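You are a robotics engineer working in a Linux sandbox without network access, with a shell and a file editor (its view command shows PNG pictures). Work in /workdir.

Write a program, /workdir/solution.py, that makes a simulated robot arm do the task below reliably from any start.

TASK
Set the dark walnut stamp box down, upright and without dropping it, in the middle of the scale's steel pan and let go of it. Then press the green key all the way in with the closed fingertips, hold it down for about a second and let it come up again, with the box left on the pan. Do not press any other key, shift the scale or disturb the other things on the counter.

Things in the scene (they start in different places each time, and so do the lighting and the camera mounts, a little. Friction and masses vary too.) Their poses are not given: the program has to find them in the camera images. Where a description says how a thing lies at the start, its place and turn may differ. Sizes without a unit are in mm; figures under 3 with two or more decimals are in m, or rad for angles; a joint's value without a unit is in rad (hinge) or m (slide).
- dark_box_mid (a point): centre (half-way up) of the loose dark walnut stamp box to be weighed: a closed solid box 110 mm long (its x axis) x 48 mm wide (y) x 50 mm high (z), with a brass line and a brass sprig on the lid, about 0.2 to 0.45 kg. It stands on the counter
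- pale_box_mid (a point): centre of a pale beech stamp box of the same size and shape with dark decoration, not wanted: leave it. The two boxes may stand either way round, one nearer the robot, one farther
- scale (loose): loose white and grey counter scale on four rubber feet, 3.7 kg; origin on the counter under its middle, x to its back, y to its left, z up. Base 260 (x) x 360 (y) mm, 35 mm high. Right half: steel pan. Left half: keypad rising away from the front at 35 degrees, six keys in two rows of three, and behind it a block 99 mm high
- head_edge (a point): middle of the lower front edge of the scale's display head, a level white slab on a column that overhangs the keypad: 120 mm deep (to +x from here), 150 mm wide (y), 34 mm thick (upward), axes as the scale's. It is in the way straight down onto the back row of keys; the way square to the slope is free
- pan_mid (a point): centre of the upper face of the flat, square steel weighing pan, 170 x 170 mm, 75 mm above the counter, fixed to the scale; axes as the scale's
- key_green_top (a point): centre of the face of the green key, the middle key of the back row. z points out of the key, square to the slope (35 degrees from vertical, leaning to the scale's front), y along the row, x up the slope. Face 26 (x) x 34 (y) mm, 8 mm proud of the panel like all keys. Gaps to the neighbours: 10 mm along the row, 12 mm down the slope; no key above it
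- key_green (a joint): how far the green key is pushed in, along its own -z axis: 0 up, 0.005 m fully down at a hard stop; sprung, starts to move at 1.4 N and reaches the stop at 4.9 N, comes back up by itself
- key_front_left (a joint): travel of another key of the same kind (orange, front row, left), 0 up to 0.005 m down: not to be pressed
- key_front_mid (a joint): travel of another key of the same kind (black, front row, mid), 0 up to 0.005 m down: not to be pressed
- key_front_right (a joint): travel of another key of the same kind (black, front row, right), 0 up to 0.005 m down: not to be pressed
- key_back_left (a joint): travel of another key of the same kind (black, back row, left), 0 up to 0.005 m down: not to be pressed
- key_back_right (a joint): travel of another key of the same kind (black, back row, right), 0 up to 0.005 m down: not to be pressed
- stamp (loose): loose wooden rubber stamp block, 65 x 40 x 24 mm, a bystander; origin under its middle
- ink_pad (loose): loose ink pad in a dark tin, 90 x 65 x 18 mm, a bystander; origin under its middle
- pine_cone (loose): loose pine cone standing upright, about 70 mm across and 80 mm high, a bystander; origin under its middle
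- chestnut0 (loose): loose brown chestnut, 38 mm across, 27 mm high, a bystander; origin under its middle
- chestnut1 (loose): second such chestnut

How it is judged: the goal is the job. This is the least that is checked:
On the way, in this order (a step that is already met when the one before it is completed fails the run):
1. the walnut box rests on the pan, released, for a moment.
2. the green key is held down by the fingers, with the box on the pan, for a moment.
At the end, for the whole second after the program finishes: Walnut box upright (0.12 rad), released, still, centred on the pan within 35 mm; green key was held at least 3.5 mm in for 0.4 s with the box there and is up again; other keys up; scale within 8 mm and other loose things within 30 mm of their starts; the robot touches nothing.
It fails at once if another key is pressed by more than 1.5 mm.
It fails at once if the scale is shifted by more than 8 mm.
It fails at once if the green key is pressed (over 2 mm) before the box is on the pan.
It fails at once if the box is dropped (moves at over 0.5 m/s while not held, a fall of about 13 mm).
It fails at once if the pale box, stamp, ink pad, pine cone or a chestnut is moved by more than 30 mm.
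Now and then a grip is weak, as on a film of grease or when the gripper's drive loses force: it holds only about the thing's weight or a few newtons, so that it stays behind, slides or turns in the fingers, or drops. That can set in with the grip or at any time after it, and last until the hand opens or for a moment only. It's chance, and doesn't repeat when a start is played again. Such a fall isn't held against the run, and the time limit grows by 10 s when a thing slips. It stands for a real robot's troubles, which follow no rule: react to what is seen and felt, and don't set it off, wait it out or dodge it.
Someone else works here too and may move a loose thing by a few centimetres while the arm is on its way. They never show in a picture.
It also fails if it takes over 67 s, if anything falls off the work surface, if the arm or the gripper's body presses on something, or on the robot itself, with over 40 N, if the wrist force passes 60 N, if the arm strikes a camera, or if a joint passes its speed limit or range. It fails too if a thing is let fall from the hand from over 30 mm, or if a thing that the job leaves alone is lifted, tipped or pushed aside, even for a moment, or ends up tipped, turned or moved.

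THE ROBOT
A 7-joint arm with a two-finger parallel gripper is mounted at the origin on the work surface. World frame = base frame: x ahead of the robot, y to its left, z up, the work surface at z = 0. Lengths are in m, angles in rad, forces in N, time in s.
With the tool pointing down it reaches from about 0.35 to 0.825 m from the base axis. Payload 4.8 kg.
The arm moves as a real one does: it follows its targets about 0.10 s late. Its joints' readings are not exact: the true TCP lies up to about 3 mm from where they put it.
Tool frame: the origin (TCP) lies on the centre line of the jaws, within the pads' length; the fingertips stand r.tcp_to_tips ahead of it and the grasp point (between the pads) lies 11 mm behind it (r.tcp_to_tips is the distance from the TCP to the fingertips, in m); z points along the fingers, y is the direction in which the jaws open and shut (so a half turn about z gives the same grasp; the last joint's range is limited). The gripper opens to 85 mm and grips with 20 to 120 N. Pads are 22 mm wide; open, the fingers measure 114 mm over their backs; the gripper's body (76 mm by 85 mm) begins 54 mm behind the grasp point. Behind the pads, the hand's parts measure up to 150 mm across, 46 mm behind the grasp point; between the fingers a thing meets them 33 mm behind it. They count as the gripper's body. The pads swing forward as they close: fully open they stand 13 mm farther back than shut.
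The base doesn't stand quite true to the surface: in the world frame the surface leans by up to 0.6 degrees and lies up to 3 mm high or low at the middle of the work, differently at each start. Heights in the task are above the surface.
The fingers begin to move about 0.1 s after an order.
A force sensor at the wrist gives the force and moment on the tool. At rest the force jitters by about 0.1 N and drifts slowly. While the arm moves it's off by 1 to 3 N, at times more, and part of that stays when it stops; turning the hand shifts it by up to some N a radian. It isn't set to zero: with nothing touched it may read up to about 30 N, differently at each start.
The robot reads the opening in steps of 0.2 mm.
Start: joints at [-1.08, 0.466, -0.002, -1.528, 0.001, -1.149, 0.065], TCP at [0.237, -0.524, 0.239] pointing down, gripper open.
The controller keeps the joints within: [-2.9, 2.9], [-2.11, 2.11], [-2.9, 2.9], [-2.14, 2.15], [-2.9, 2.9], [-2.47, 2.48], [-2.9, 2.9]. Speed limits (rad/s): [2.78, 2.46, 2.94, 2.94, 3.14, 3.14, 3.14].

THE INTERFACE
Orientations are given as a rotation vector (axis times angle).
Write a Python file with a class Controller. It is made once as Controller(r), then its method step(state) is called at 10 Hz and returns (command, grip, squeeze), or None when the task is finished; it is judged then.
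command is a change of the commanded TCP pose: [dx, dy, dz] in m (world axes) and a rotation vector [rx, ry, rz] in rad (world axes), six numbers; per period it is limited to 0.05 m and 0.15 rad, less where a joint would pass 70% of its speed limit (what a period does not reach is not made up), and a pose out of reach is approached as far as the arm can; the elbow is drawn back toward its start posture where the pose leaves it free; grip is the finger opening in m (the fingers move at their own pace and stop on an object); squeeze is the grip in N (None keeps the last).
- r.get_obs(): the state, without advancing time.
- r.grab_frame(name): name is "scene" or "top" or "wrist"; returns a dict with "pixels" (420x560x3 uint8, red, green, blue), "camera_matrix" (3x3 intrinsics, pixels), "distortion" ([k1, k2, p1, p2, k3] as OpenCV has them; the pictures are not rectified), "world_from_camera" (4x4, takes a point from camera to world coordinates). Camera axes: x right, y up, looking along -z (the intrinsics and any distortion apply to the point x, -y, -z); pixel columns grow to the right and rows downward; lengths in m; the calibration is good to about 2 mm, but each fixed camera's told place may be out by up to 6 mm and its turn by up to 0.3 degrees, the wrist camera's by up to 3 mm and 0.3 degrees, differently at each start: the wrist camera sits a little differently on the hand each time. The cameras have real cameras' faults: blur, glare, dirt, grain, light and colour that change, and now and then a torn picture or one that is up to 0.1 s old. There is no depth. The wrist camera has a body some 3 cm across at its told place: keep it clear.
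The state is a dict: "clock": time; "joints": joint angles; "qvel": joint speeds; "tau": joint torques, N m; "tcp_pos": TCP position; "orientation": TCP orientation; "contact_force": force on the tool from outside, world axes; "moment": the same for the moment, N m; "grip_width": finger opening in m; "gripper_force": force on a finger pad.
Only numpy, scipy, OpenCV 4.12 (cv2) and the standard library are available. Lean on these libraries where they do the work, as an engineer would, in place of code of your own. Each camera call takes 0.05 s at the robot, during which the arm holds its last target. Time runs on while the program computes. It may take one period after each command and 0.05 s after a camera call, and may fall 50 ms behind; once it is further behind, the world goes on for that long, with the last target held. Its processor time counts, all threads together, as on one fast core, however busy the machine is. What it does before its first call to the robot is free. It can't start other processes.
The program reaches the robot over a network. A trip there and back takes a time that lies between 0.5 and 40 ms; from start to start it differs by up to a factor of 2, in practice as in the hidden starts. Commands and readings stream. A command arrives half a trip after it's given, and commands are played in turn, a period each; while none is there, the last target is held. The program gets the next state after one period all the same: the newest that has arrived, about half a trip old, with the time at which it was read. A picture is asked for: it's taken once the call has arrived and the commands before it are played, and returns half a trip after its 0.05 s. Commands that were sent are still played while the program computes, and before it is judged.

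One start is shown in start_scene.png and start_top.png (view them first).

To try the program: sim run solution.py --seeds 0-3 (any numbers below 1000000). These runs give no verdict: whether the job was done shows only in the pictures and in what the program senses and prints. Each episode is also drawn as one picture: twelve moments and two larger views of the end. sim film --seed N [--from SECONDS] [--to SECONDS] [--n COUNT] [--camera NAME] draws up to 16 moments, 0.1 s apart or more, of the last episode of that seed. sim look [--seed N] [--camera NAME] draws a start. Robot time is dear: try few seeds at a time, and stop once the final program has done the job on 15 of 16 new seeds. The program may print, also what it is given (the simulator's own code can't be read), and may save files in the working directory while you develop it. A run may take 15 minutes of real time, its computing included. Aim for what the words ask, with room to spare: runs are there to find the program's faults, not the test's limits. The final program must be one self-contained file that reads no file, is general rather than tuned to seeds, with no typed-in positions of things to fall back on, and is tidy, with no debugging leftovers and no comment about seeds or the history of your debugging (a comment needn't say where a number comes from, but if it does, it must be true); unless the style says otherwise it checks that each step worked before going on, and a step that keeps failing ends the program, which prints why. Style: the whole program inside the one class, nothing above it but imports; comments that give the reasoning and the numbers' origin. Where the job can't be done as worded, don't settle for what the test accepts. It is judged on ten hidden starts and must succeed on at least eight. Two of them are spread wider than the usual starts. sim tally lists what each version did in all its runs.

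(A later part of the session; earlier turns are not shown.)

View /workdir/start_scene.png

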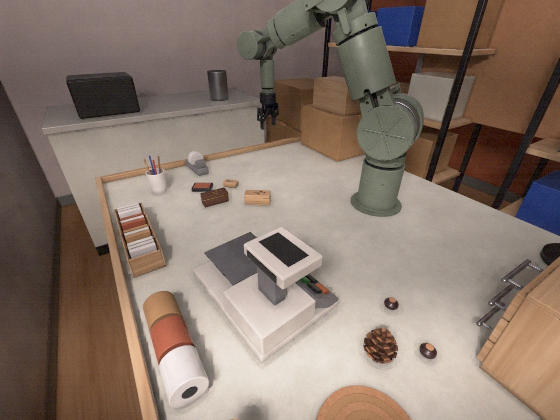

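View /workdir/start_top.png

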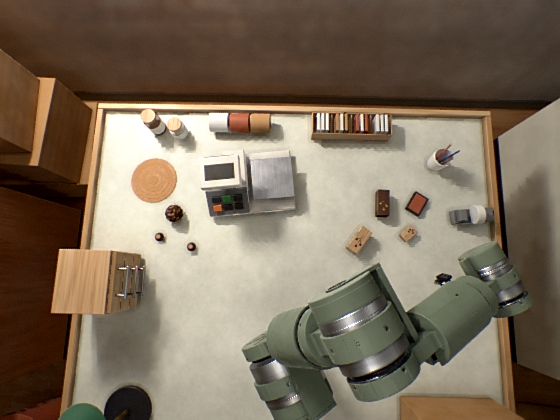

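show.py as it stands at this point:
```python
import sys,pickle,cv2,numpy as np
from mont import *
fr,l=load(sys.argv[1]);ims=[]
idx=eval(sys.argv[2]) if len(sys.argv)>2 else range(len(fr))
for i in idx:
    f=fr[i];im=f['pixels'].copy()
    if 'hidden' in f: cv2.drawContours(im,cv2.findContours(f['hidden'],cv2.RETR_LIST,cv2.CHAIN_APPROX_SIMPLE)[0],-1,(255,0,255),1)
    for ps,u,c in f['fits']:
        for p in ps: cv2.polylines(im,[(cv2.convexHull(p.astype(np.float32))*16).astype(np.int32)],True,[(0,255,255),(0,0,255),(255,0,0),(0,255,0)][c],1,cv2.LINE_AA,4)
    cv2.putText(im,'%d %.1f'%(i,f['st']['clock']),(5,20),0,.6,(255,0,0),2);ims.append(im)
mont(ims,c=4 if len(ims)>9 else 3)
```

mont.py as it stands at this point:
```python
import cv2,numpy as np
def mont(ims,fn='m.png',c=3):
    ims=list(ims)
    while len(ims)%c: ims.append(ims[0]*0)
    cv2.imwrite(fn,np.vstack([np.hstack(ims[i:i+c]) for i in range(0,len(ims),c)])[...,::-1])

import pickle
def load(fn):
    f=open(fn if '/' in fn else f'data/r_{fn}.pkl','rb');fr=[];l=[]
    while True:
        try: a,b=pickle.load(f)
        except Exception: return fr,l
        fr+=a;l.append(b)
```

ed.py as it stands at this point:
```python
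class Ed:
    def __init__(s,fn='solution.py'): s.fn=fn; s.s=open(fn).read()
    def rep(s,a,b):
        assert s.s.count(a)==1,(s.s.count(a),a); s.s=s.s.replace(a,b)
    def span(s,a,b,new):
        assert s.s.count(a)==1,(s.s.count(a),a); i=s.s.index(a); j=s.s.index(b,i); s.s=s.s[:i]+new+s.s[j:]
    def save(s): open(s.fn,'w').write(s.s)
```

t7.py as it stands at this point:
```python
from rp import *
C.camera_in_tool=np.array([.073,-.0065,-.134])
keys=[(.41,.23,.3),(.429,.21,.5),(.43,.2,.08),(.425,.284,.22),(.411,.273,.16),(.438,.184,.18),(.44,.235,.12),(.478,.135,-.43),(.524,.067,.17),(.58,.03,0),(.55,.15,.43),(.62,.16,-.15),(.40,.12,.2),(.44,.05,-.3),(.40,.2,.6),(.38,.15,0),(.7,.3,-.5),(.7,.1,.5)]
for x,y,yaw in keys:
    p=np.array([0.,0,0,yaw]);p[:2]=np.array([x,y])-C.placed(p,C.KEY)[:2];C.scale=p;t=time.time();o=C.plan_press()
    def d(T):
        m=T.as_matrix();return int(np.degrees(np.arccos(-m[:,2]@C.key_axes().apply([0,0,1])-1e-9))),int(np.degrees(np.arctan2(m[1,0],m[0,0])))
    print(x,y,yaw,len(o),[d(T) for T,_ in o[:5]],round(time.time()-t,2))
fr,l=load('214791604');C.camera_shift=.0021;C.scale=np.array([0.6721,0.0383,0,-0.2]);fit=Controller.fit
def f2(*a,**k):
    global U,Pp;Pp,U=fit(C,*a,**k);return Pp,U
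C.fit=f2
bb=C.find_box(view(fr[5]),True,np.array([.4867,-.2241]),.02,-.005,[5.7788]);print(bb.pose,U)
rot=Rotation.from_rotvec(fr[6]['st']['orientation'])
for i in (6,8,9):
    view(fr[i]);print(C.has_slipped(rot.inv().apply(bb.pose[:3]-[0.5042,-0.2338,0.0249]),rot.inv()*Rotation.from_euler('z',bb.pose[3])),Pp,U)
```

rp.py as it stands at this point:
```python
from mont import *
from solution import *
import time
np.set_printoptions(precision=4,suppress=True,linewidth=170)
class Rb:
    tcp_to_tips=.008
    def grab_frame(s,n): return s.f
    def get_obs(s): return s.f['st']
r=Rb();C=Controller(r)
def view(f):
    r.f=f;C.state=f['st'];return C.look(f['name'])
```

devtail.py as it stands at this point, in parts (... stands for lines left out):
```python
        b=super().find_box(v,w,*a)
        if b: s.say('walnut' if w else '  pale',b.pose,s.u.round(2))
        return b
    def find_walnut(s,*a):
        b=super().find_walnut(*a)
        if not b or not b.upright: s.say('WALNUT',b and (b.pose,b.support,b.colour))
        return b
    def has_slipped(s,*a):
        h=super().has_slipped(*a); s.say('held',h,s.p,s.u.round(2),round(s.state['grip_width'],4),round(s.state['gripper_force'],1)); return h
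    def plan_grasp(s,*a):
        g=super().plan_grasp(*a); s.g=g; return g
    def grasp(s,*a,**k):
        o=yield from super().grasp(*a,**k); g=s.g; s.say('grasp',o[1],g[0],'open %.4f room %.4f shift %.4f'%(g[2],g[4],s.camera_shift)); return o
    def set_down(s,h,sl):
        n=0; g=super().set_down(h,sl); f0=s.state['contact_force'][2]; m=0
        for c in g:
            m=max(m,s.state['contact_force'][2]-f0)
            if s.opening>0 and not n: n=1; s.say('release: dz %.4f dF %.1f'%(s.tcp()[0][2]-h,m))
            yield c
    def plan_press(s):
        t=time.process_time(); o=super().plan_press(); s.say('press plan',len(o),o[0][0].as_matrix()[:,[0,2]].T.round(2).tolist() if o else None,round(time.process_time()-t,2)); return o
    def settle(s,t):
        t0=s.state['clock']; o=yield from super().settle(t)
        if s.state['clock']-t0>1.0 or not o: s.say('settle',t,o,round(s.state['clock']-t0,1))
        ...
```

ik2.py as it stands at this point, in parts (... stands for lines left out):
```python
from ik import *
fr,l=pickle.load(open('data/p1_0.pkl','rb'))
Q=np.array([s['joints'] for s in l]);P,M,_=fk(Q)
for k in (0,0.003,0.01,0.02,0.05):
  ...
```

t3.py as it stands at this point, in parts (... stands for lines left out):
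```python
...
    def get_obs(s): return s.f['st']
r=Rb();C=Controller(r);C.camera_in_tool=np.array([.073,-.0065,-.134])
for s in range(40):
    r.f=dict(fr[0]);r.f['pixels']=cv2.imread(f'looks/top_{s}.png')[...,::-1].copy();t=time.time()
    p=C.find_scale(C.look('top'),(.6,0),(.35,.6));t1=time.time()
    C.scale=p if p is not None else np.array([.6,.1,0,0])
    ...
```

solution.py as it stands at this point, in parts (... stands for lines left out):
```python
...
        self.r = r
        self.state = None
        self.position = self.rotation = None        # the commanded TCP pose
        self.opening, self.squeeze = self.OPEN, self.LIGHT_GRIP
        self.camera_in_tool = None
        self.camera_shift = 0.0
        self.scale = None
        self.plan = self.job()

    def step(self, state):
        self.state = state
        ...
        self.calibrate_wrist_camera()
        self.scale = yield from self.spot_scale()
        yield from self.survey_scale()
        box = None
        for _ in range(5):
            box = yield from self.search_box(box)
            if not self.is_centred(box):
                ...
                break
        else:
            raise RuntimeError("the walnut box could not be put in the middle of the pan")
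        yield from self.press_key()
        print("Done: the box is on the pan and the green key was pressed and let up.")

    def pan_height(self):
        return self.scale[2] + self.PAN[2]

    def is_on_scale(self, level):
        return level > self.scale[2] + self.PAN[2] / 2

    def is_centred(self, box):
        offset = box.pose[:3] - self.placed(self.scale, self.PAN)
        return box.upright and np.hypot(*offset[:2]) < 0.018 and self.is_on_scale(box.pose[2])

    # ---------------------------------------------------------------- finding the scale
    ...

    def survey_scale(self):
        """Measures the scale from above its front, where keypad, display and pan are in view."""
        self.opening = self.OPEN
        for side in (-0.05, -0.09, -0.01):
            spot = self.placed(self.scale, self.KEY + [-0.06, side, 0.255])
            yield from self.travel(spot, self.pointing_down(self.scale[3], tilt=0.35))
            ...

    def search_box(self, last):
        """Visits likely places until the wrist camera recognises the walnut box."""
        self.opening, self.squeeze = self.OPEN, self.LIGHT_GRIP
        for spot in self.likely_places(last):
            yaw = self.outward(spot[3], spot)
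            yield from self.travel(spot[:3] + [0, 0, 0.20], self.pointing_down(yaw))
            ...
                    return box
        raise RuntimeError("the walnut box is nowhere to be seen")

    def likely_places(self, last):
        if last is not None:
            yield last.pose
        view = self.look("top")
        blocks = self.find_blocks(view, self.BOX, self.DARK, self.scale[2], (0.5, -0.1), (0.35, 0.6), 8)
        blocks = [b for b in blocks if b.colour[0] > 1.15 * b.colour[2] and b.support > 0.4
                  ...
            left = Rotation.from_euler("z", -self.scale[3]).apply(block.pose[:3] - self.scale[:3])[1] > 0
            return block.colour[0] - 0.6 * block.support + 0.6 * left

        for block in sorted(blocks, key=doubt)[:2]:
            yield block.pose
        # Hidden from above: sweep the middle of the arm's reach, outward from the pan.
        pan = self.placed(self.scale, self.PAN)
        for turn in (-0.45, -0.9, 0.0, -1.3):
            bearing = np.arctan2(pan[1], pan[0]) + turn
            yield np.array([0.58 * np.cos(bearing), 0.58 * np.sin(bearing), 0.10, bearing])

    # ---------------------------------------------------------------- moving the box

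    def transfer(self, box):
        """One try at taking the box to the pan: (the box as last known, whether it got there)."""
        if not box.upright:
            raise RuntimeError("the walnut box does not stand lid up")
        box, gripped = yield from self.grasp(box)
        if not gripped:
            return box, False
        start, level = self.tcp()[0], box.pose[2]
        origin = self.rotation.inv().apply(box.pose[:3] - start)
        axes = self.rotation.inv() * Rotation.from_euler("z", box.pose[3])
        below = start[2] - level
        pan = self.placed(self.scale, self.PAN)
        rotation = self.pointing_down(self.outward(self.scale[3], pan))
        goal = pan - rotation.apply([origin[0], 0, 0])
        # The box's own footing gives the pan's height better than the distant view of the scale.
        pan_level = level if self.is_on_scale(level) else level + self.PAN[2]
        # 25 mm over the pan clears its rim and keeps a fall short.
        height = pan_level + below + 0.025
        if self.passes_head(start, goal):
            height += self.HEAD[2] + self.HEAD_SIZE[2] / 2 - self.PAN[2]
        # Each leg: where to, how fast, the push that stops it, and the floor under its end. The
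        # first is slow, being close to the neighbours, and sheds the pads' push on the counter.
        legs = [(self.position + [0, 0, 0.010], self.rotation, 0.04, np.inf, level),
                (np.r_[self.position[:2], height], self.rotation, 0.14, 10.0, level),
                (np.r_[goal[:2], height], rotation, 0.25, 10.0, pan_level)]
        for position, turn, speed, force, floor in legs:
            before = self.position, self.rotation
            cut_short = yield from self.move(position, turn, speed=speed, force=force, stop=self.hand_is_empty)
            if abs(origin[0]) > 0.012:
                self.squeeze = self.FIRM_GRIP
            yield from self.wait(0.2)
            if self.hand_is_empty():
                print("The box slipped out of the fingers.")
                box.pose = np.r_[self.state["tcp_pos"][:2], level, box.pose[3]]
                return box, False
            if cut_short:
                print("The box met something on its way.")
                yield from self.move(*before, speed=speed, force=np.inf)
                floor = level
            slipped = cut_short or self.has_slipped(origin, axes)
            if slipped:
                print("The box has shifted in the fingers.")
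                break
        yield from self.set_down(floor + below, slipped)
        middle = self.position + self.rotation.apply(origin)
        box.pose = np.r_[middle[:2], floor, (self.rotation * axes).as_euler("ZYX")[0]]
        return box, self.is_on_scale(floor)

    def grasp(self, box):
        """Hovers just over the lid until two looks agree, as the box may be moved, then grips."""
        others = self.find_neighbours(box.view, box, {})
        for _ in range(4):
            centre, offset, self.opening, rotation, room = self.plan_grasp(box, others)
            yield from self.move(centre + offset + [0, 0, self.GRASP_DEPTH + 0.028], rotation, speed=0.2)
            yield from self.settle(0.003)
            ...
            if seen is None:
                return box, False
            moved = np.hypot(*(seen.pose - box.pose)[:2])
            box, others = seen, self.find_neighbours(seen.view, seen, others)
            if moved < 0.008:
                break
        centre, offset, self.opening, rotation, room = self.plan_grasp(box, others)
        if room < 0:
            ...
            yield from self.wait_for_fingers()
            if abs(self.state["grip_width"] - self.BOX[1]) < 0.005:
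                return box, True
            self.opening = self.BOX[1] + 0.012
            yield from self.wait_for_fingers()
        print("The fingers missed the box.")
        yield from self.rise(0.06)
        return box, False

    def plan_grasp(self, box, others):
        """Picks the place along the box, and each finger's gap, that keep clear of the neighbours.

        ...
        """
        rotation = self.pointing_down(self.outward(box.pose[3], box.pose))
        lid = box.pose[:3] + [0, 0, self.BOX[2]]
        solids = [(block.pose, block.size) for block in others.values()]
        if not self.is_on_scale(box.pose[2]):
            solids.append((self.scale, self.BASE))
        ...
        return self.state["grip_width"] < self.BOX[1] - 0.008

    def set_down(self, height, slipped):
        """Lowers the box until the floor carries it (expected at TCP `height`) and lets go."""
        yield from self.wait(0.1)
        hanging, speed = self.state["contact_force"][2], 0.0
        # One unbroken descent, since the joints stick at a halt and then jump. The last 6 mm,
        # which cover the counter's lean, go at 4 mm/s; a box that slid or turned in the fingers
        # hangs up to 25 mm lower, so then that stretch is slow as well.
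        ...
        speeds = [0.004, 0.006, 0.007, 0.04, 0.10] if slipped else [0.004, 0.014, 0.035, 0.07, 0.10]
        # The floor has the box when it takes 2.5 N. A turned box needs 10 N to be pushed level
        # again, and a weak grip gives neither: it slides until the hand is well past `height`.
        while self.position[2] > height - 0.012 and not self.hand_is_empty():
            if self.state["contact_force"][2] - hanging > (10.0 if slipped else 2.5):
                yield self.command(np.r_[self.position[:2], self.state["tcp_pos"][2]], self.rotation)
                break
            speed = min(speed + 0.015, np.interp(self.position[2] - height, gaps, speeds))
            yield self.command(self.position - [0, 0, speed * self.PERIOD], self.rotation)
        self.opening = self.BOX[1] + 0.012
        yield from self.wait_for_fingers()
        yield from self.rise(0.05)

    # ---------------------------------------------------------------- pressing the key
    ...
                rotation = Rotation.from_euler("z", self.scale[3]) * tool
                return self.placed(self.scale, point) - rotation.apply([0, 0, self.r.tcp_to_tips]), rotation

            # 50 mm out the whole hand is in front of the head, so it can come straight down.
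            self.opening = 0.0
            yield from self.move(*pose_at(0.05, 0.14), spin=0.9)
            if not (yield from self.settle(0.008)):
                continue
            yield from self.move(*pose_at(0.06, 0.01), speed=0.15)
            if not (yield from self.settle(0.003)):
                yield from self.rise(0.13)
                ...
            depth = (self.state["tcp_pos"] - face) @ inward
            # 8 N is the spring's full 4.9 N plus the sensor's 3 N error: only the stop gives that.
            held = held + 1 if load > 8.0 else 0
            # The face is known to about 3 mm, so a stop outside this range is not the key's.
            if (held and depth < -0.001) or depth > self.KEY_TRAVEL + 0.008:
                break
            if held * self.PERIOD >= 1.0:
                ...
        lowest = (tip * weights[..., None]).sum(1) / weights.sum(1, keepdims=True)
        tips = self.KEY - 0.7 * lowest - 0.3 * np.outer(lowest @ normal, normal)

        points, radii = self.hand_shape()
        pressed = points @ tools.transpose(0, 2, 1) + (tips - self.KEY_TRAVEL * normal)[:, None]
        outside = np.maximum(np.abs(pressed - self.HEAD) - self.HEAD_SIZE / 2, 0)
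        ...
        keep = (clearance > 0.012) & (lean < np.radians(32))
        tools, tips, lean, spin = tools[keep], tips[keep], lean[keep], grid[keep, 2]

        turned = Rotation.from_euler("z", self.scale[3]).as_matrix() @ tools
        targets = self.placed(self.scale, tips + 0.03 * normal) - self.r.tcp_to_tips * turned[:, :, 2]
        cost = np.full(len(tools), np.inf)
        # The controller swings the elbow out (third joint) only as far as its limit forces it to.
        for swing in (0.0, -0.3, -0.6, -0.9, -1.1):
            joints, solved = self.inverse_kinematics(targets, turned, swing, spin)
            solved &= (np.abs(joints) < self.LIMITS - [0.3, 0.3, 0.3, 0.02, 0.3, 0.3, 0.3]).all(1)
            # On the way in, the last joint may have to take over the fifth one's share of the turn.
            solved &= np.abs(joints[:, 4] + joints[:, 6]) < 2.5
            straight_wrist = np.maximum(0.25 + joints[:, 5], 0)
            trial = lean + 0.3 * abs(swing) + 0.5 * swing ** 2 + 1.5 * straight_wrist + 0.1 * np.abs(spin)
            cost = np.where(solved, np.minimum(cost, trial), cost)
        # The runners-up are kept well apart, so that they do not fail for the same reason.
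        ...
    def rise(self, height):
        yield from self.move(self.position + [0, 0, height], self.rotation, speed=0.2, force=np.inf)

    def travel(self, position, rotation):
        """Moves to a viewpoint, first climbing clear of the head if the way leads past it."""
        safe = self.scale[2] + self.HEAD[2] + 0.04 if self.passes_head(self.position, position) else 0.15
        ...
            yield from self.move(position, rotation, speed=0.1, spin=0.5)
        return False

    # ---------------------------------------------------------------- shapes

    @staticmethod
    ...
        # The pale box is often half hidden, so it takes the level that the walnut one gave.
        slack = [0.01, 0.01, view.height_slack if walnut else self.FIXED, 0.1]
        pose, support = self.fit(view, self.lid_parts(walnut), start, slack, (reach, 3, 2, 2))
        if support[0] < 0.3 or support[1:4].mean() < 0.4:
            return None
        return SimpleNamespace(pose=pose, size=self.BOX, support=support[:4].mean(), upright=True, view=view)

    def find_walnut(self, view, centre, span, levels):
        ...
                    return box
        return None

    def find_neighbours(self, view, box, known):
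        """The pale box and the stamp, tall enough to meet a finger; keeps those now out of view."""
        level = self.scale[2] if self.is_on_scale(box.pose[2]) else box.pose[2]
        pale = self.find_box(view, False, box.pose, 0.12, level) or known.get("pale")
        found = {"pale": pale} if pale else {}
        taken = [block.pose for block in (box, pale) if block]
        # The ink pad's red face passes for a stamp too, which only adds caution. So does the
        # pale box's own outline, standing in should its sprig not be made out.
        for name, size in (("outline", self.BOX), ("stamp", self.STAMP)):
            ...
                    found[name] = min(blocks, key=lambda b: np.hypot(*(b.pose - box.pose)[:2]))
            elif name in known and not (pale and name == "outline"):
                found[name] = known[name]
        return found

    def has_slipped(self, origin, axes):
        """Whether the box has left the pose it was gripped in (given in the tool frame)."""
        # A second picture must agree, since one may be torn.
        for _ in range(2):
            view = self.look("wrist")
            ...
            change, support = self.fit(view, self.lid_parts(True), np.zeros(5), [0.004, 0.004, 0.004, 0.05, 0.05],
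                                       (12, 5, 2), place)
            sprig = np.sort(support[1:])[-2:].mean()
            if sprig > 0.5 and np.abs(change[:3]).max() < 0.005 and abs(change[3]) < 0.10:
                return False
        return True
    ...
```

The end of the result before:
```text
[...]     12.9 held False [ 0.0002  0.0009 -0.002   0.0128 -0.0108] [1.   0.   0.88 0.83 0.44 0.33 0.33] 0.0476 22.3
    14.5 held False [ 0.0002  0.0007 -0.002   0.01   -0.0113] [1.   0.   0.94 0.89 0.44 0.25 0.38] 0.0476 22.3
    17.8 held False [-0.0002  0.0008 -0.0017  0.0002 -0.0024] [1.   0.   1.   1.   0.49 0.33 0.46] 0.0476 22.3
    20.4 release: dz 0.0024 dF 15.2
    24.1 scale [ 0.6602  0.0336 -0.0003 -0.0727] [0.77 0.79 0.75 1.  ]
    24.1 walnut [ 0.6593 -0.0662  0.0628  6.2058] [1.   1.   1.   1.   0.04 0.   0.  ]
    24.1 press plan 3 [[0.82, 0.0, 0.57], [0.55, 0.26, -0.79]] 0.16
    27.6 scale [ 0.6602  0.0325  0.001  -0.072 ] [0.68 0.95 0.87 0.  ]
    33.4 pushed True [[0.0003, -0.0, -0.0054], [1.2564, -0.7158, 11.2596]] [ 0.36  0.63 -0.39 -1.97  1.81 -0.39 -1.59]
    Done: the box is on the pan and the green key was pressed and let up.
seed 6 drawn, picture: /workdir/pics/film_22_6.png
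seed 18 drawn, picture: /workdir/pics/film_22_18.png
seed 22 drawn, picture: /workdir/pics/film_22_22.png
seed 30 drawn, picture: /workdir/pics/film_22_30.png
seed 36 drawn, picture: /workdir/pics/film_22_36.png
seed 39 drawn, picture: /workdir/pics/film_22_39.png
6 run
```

```bash
cd /workdir; sim film --seed 18 --from 35.2 --to 35.3 --n 1 --camera wrist;sim film --seed 30 --from 37.7 --to 37.8 --n 1 --camera wrist; sim film --seed 36 --from 55.5 --to 55.6 --n 1 --camera wrist; sim film --seed 6 --from 37.1 --to 37.2 --n 1 --camera wrist;  sim film --seed 30 --from 37.7 --to 37.8 --n 1 --camera scene;  sim film --seed 36 --from 55.5 --to 55.6 --n 1 --camera scene; sim tally | tail -3; python3 show.py 214932126 "[2,4,5,6,7,-1]"; cp m.png n.png; python3 -c "
from mont import *
import glob,os
f=sorted(glob.glob('pics/part*'),key=os.path.getmtime)[-6:];ims=[cv2.imread(x)[...,::-1] for x in f];print([i.shape for i in ims]);mont(ims)"
```

View /workdir/m.png

View /workdir/n.png

```text
picture: /workdir/pics/part_2_18.png
picture: /workdir/pics/part_3_30.png
picture: /workdir/pics/part_4_36.png
picture: /workdir/pics/part_5_6.png
picture: /workdir/pics/part_6_30.png
picture: /workdir/pics/part_7_36.png
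version 7, dev.py: 6 runs, on seeds 6,9,14,18,24,38; peak wrist force 53 N, highest fall 0 mm, largest shift of a thing to be left alone 0 mm
version 8, dev.py: 6 runs, on seeds 6,18,22,30,36,39; peak wrist force 26 N, highest fall 0 mm, largest shift of a thing to be left alone 0 mm
The program as it stands hasn't run.
[(450, 1200, 3), (450, 1200, 3), (450, 1200, 3), (450, 1200, 3), (450, 1200, 3), (450, 1200, 3)]
```

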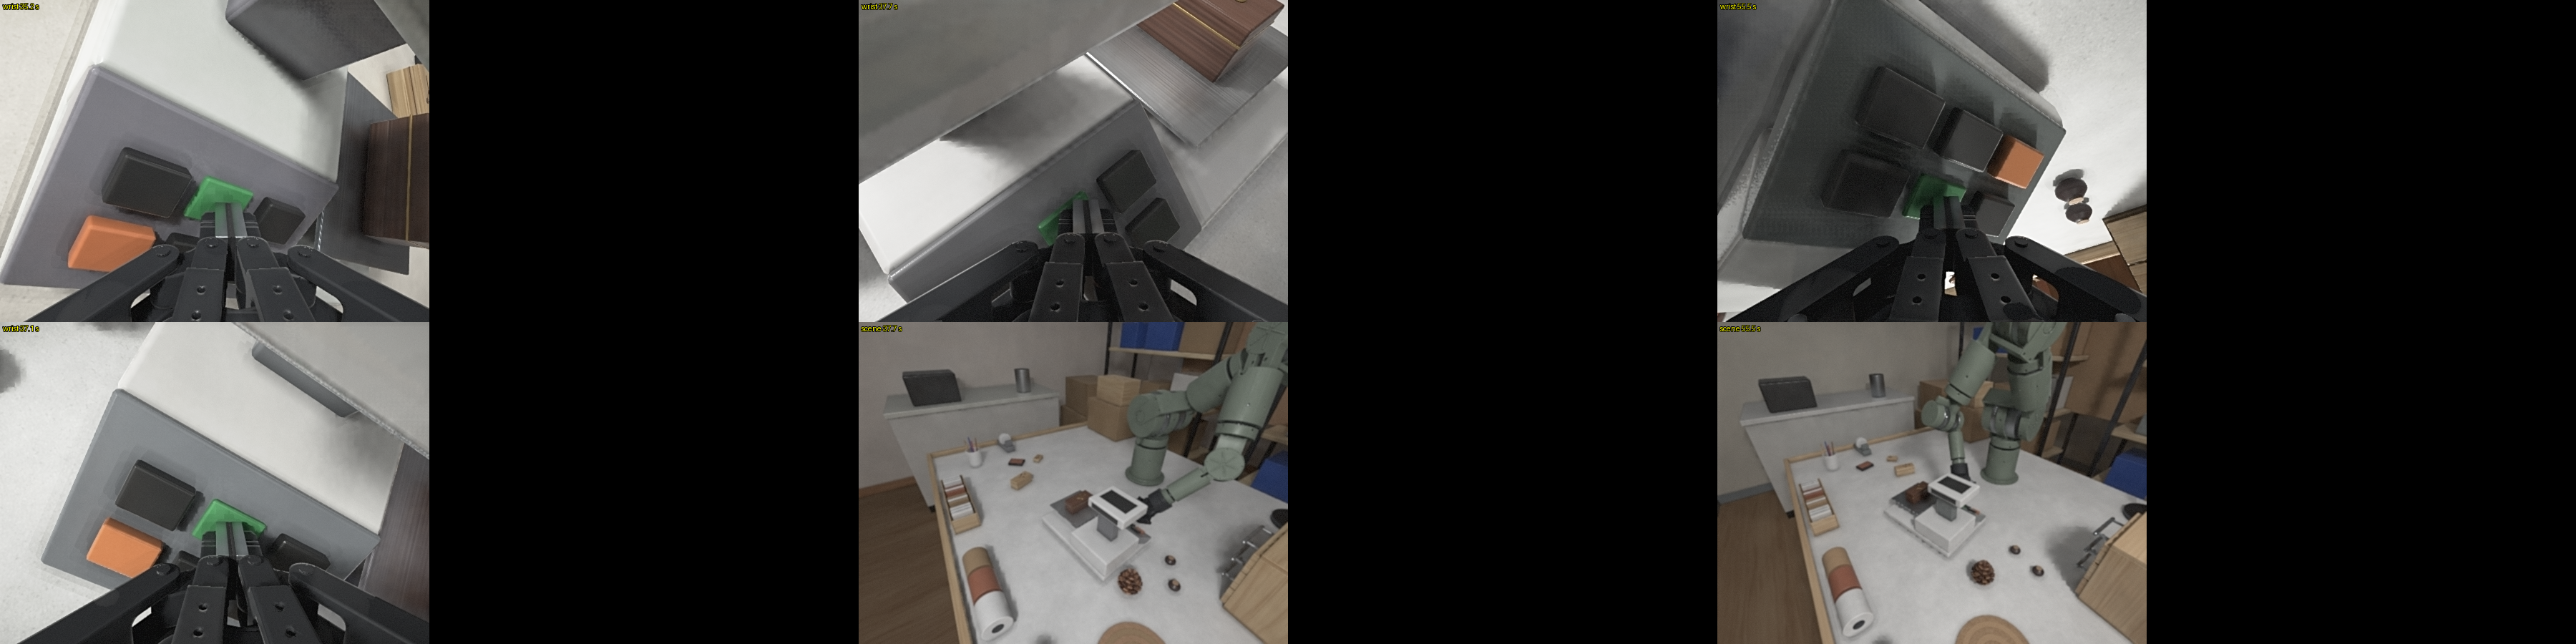

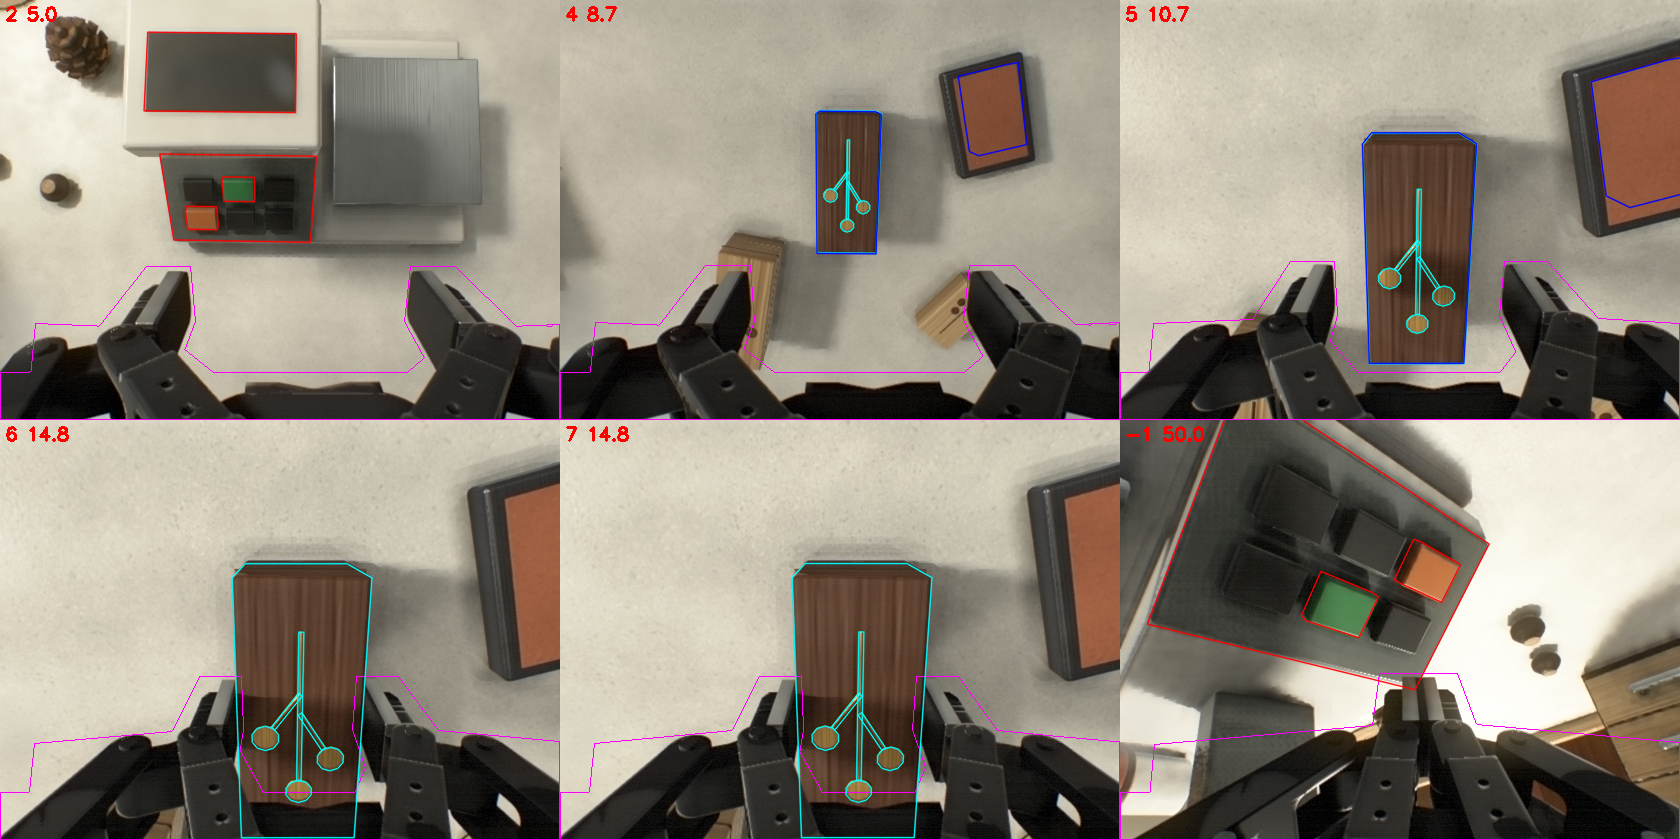

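```bash
cd /workdir; python3 - <<'E'
from ed import Ed
e=Ed()
e.span("        box = None\n        for _ in range(5):","        yield from self.press_key()",'''        box = yield from self.search_box(None)
        tries = 0
        while not self.is_centred(box):
            tries += 1
            if tries > 5:
                raise RuntimeError("five tries did not get the walnut box into the middle of the pan")
            box, known = yield from self.transfer(box)
            if known and self.is_on_scale(box.pose[2]):
                # Box and scale in one picture show whether it really stands in the middle.
                view = yield from self.survey_scale()
                seen = self.find_box(view, True, box.pose, 0.06, box.pose[2])
                known = seen is not None and self.is_centred(seen)
                box = seen or box
            if not known:
                box = yield from self.search_box(box)
''')
e.span("    def pan_height","    def is_on_scale","")
e.rep("return box.upright and np.hypot","return np.hypot")
e.span("        for spot in self.likely_places(last):","    def likely_places",'''        for spot, backs in self.likely_places(last):
            rotation = self.pointing_down(self.outward(spot[3], spot))
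            # Standing back keeps the box and its neighbours out from behind the fingers; a
            # second viewpoint gets round glare or dirt on the lens.
            for back in backs:
                yield from self.travel(spot[:3] + rotation.apply([-back, 0, -0.20]), rotation)
                view = self.look("wrist")
                boxes = [self.find_box(view, True, spot, 0.17, self.scale[2] + up) for up in (0, self.PAN[2])]
                if any(boxes):
                    box = max(filter(None, boxes), key=lambda found: found.support)
                    self.neighbours = self.find_neighbours(view, box, {})
                    return box
        raise RuntimeError("the walnut box is not to be seen standing lid up; it may have toppled")

''')
e.rep("    def likely_places(self, last):\n",'    def likely_places(self, last):\n        """Rough poses to look at, each with the distances to stand back by."""\n')
e.rep("yield last.pose\n","yield last.pose, (0.04, -0.01)\n")
e.rep("        for block in sorted(blocks, key=doubt)[:2]:\n            yield block.pose","        for block in sorted(blocks, key=doubt)[:2]:\n            yield block.pose, (0.04, -0.01)")
e.rep("0.10, bearing])","0.10, bearing]), (0.0,)")
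e.span("    def transfer(","    def grasp(",'''    def transfer(self, box):
        """One try at taking the box to the pan.

        Returns the box and whether its pose is known: it was set down, on the pan or back where
        it stood, rather than lost. Opening the hand ends a weak grip, so the next try starts afresh.
        """
        box, gripped = yield from self.grasp(box)
        if not gripped:
            return box, False
        start, floor = self.tcp()[0], box.pose[2]
        below = start[2] - floor
        origin = self.rotation.inv().apply(box.pose[:3] - start)
        axes = self.rotation.inv() * Rotation.from_euler("z", box.pose[3])
        pan = self.placed(self.scale, self.PAN)
        rotation = self.pointing_down(self.outward(self.scale[3], pan))
        goal = pan - rotation.apply([origin[0], 0, 0])
        # The box's own footing gives the pan's height better than the distant view of the scale.
        pan_level = floor if self.is_on_scale(floor) else floor + self.PAN[2]
        # 25 mm over the pan clears its rim and keeps a fall short.
        goal[2] = pan_level + below + 0.025
        if self.passes_head(start, goal):
            goal[2] += self.HEAD[2] + self.HEAD_SIZE[2] / 2 - self.PAN[2]

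        # The first 10 mm are slow, as the neighbours are close, and show whether the box follows.
        for height, speed, force in ((self.position[2] + 0.010, 0.04, np.inf), (goal[2], 0.14, 10.0)):
            stopped = yield from self.move(np.r_[self.position[:2], height], self.rotation, speed=speed,
                                           force=force, stop=self.grip_is_weak)
            if abs(origin[0]) > 0.012:
                self.squeeze = self.FIRM_GRIP
            yield from self.wait(0.2)
            slipped = stopped or self.has_slipped(origin, axes)
            if slipped:
                break
        else:
            lifted = self.position, self.rotation
            slipped = yield from self.move(goal, rotation, speed=0.25, force=10.0, stop=self.hand_is_empty)
            if not slipped:
                yield from self.settle(0.008)
                floor, slipped = pan_level, self.has_slipped(origin, axes)
            elif not self.hand_is_empty():
                print("The box met something on its way.")
                yield from self.move(*lifted, speed=0.2, force=np.inf, stop=self.hand_is_empty)
        if slipped:
            print("The grip on the box did not hold.")
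        kept = yield from self.set_down(floor + below, slipped)
        middle = self.position + self.rotation.apply(origin)
        box.pose = np.r_[middle[:2], floor, (self.rotation * axes).as_euler("ZYX")[0]]
        return box, kept

''')
e.rep("        others = self.find_neighbours(box.view, box, {})\n","        self.squeeze = self.LIGHT_GRIP\n")
e.s=e.s.replace("self.plan_grasp(box, others)","self.plan_grasp(box)").replace("def plan_grasp(self, box, others)","def plan_grasp(self, box)").replace("in others.values()","in self.neighbours.values()")
e.rep("box, others = seen, self.find_neighbours(seen.view, seen, others)","box, self.neighbours = seen, self.find_neighbours(seen.view, seen, self.neighbours)")
e.rep("        self.scale = None\n","        self.scale = None\n        self.neighbours = {}\n")
e.rep("        self.opening, self.squeeze = self.OPEN, self.LIGHT_GRIP\n        for spot","        self.opening = self.OPEN\n        for spot")
e.rep("    def set_down(",'''    def grip_is_weak(self):
        return self.hand_is_empty() or self.state["gripper_force"] < self.LIGHT_GRIP / 2

    def set_down(''')
e.rep('''(expected at TCP `height`) and lets go."""''','''(expected at TCP `height`) and lets go.

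        Returns False if the box had left the hand before that.
        """''')
e.rep("while self.position[2] > height - 0.012 and","while self.position[2] > height - (0.007 if slipped else 0.012) and")
e.rep("        self.opening = self.BOX[1] + 0.012\n        yield from self.wait_for_fingers()\n        yield from self.rise(0.05)\n","        kept = not self.hand_is_empty()\n        self.opening = self.BOX[1] + 0.012\n        yield from self.wait_for_fingers()\n        yield from self.rise(0.055)\n        return kept\n")
e.rep("        # A second picture must agree","        if self.grip_is_weak():\n            return True\n        # A second picture must agree")
e.rep("            if sprig > 0.5 and np.abs(change[:3]).max() < 0.005 and abs(change[3]) < 0.10:","            # Sliding out shows as +z; the hand's rise while gripping accounts for up to -4 mm.\n            if sprig > 0.4 and abs(change[0]) < 0.005 and -0.008 < change[2] < 0.004 and abs(change[3]) < 0.10:")
e.span("    def find_walnut(","    def find_neighbours","")
e.rep("support=support[:4].mean(), upright=True, view=view","support=support[:4].mean(), view=view")
e.rep("if support[0] < 0.3 or support[1:4].mean() < 0.4:","if support[0] < 0.4 or support[1:4].mean() < 0.25:")
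e.span("        # The ink pad's red face passes","        return found",'''        # The pale box's outline stands in when its sprig is hidden. The ink pad's red face
        # passes for a stamp too, which only adds caution.
        for name, size in [("stamp", self.STAMP)] if pale else [("outline", self.BOX), ("stamp", self.STAMP)]:
            blocks = [block for block in self.find_blocks(view, size, self.WARM, level, box.pose, 0.14, 4)
                      if block.support > 0.55 and all(np.hypot(*(block.pose - pose)[:2]) > 0.045 for pose in taken)]
            nearest = min(blocks, key=lambda block: np.hypot(*(block.pose - box.pose)[:2]), default=None)
            # The first look, from higher up, saw more of them than the later ones do.
            block = known.get(name) or nearest
            if block:
                found[name] = block
                taken.append(block.pose)
''')
# settle / travel
e.span("    def travel(","    # ---------------------------------------------------------------- shapes",'''    def travel(self, position, rotation, spin=1.1):
        """Moves to a viewpoint, first climbing clear of the head if the way leads past it."""
        safe = self.scale[2] + self.HEAD[2] + 0.04 if self.passes_head(self.position, position) else 0.15
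        if self.position[2] < safe - 0.02:
            yield from self.rise(safe - self.position[2])
        if (yield from self.move(position, rotation, spin=spin)):
            raise RuntimeError("the hand ran into something on its way")
        return (yield from self.settle(0.02))

    def settle(self, tolerance):
        """Waits for the arm to rest near its target, making up what its limits have cut off."""
        position, rotation = self.position, self.rotation
        yield from self.wait(0.2)
        for _ in range(3):
            for waited in range(7):
                before = self.tcp()[0]
                yield from self.wait(0.1)
                now, turned = self.tcp()
                miss, twist = np.linalg.norm(now - position), (turned * rotation.inv()).magnitude()
                still = np.linalg.norm(now - before) < 0.001
                # Sticking joints explain up to 4 mm. More is motion that was cut off, and then
                # the arm's real target is where it stands.
                cut_off = still and (miss > 0.004 or twist > 0.02)
                if still and miss < tolerance and twist < max(0.02, 3 * tolerance):
                    if cut_off:
                        self.position, self.rotation = now, turned
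                    return True
                if cut_off and waited >= 2:
                    break
            self.position, self.rotation = now, turned
            yield from self.move(position, rotation, speed=0.1, spin=0.5)
        return False

''')
e.span("            # 50 mm out the whole hand","            yield from self.move(*pose_at(0.06, 0.01)",'''            # Into the pressing posture above the head's level, then straight down in front of it.
            self.opening = 0.0
            if not (yield from self.travel(*pose_at(0.06, 0.14), spin=0.9)):
                continue
            yield from self.move(*pose_at(0.06, 0.13))
''')
e.rep("            yield from self.move(*pose_at(0.06, 0.13))\n","")
e.span("        points, radii = self.hand_shape()","        turned = Rotation.from_euler",'''        # The hand must clear the head by 12 mm at the stop and all along the way in.
        points, radii = self.hand_shape()
        keep = np.flatnonzero(lean < np.radians(32))
        for out, up in ((-self.KEY_TRAVEL, 0), (0.025, 0), (0.05, 0), (0.06, 0.04), (0.06, 0.08)):
            hand = points @ tools[keep].transpose(0, 2, 1) + (tips[keep] + out * normal + [0, 0, up])[:, None]
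            outside = np.maximum(np.abs(hand - self.HEAD) - self.HEAD_SIZE / 2, 0)
            keep = keep[(np.linalg.norm(outside, axis=2) - radii).min(1) > 0.012]
        tools, tips, lean, spin = tools[keep], tips[keep], lean[keep], grid[keep, 2]

''')
e.rep("(0.0, -0.3, -0.6, -0.9, -1.1)","(0.0, -0.3, -0.5, -0.7, -0.9, -1.1)")
e.rep("trial = lean + 0.3 * abs(swing) + 0.5 * swing ** 2 + 1.5 * straight_wrist + 0.1 * np.abs(spin)","trial = lean + lean ** 2 + 0.3 * abs(swing) + 0.5 * swing ** 2 + straight_wrist + 0.2 * np.abs(spin)")
e.rep("depth > self.KEY_TRAVEL + 0.008","depth > self.KEY_TRAVEL + 0.009")
e.rep("The face is known to about 3 mm","The face is known to about 5 mm")
e.save()
e=Ed('devtail.py')
e.span("    def find_walnut","    def has_slipped","")
e.span("    def set_down","    def plan_press",'''    def set_down(s,h,sl):
        n=0; g=super().set_down(h,sl); f0=s.state['contact_force'][2]; m=0
        while True:
            try: c=next(g)
            except StopIteration as x: return x.value
            m=max(m,s.state['contact_force'][2]-f0)
            if s.opening>0 and not n: n=1; s.say('release: dz %.4f dF %.1f'%(s.tcp()[0][2]-h,m))
            yield c
''')
e.save()
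E
OMP_NUM_THREADS=1 python3 t7.py | head -18
for s in $(seq 0 15); do f=$(sim look --seed $s --camera scene | awk '{print $2}'); cp $f looks/scene_$s.png; done
for s in $(seq 40 79); do f=$(sim look --seed $s --camera top | awk '{print $2}'); cp $f looks/top_$s.png; done
cat > t8.py <<'E'
from rp import *
fr,l=pickle.load(open('data/p1_0.pkl','rb'));ims=[]
for s in range(80):
    f=dict(fr[0]);f['pixels']=cv2.imread(f'looks/top_{s}.png')[...,::-1].copy();v=view(f)
    p=C.find_scale(v,(.6,0),(.35,.6));q='-'
    if p is not None:
        C.scale=p;g=C.likely_places(None);b=next(g)[0];im=f['pixels'].copy()
        for pts,col in ((C.placed(b,C.corners(C.BOX,(0,0,.025))),(0,0,255)),(C.placed(p,C.corners((.17,.17,0),C.PAN)),(255,0,0))): cv2.polylines(im,[cv2.convexHull(C.project(v,pts).astype(np.int32))],True,col,1)
    else: im=f['pixels']
    if s>=40: ims.append(im[90:310,130:470])
    if s<16:
        f=dict(fr[1]);f['pixels']=cv2.imread(f'looks/scene_{s}.png')[...,::-1].copy();q=C.find_scale(view(f),(.6,0),(.35,.6))
    if s<16 or p is None: print(s,p,q)
mont(ims,c=5)
E
python3 t8.py
```

View /workdir/m.png

```text
0.41 0.23 0.3 3 [(7, 32), (10, -35), (12, 145)] 0.2
0.429 0.21 0.5 3 [(12, 34), (25, -40), (20, 0)] 0.19
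0.43 0.2 0.08 3 [(5, 0), (15, -36), (5, 34)] 0.2
0.425 0.284 0.22 3 [(5, 17), (5, -33), (0, 50)] 0.19
0.411 0.273 0.16 3 [(0, 0), (5, 33), (2, -34)] 0.19
0.438 0.184 0.18 3 [(10, 0), (7, 32), (10, -36)] 0.19
0.44 0.235 0.12 3 [(0, 0), (12, 34), (0, -35)] 0.19
0.478 0.135 -0.43 3 [(20, -18), (15, 31), (0, -50)] 0.19
0.524 0.067 0.17 3 [(5, 17), (5, -17), (2, 49)] 0.2
0.58 0.03 0 3 [(5, 0), (10, 35), (5, -34)] 0.2
0.55 0.15 0.43 3 [(0, 0), (5, 35), (5, -33)] 0.21
0.62 0.16 -0.15 3 [(5, 0), (10, 32), (10, -35)] 0.21
0.4 0.12 0.2 1 [(30, 145)] 0.21
0.44 0.05 -0.3 3 [(10, 0), (10, 32), (10, -35)] 0.21
0.4 0.2 0.6 3 [(21, 34), (30, -37), (23, -147)] 0.21
0.38 0.15 0 3 [(20, -18), (20, 42), (21, 147)] 0.2
0.7 0.3 -0.5 3 [(0, 0), (0, 35), (0, -35)] 0.19
0.7 0.1 0.5 3 [(0, 0), (0, 35), (0, -35)] 0.18
0 [ 0.6475  0.0316  0.     -0.3796] [ 0.6391  0.0261  0.     -0.3541]
1 [ 0.6789  0.0631 -0.     -0.1361] [ 0.6817  0.0644  0.     -0.1748]
2 [ 0.6703  0.064  -0.     -0.1461] [ 0.6529  0.0868  0.     -0.0479]
3 [ 0.6441  0.1052 -0.      0.0849] [0.6001 0.1495 0.     0.1216]
4 [ 0.5651  0.0601 -0.     -0.3146] [ 0.5803  0.0761  0.     -0.2213]
5 [ 0.5784  0.0798 -0.      0.0156] [ 0.5565  0.1056 -0.     -0.0339]
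6 [ 0.5049  0.1617 -0.      0.302 ] None
7 [ 0.6299  0.1886 -0.      0.0341] None
8 [ 0.6055  0.2048 -0.      0.0895] None
9 [ 0.536   0.1634 -0.      0.5108] None
10 [ 0.5801  0.0497 -0.     -0.2659] [ 0.5312  0.0417  0.     -0.22  ]
11 None [0.5734 0.1809 0.     0.0318]
12 [ 0.5144  0.2059 -0.      0.2103] None
13 [ 0.6688  0.1773 -0.      0.0987] [0.6595 0.1995 0.     0.1547]
14 [ 0.696   0.0208 -0.      0.153 ] [0.6486 0.0284 0.     0.147 ]
15 [ 0.5428  0.1309 -0.     -0.244 ] [ 0.5123  0.1677  0.     -0.2645]
26 None -
```

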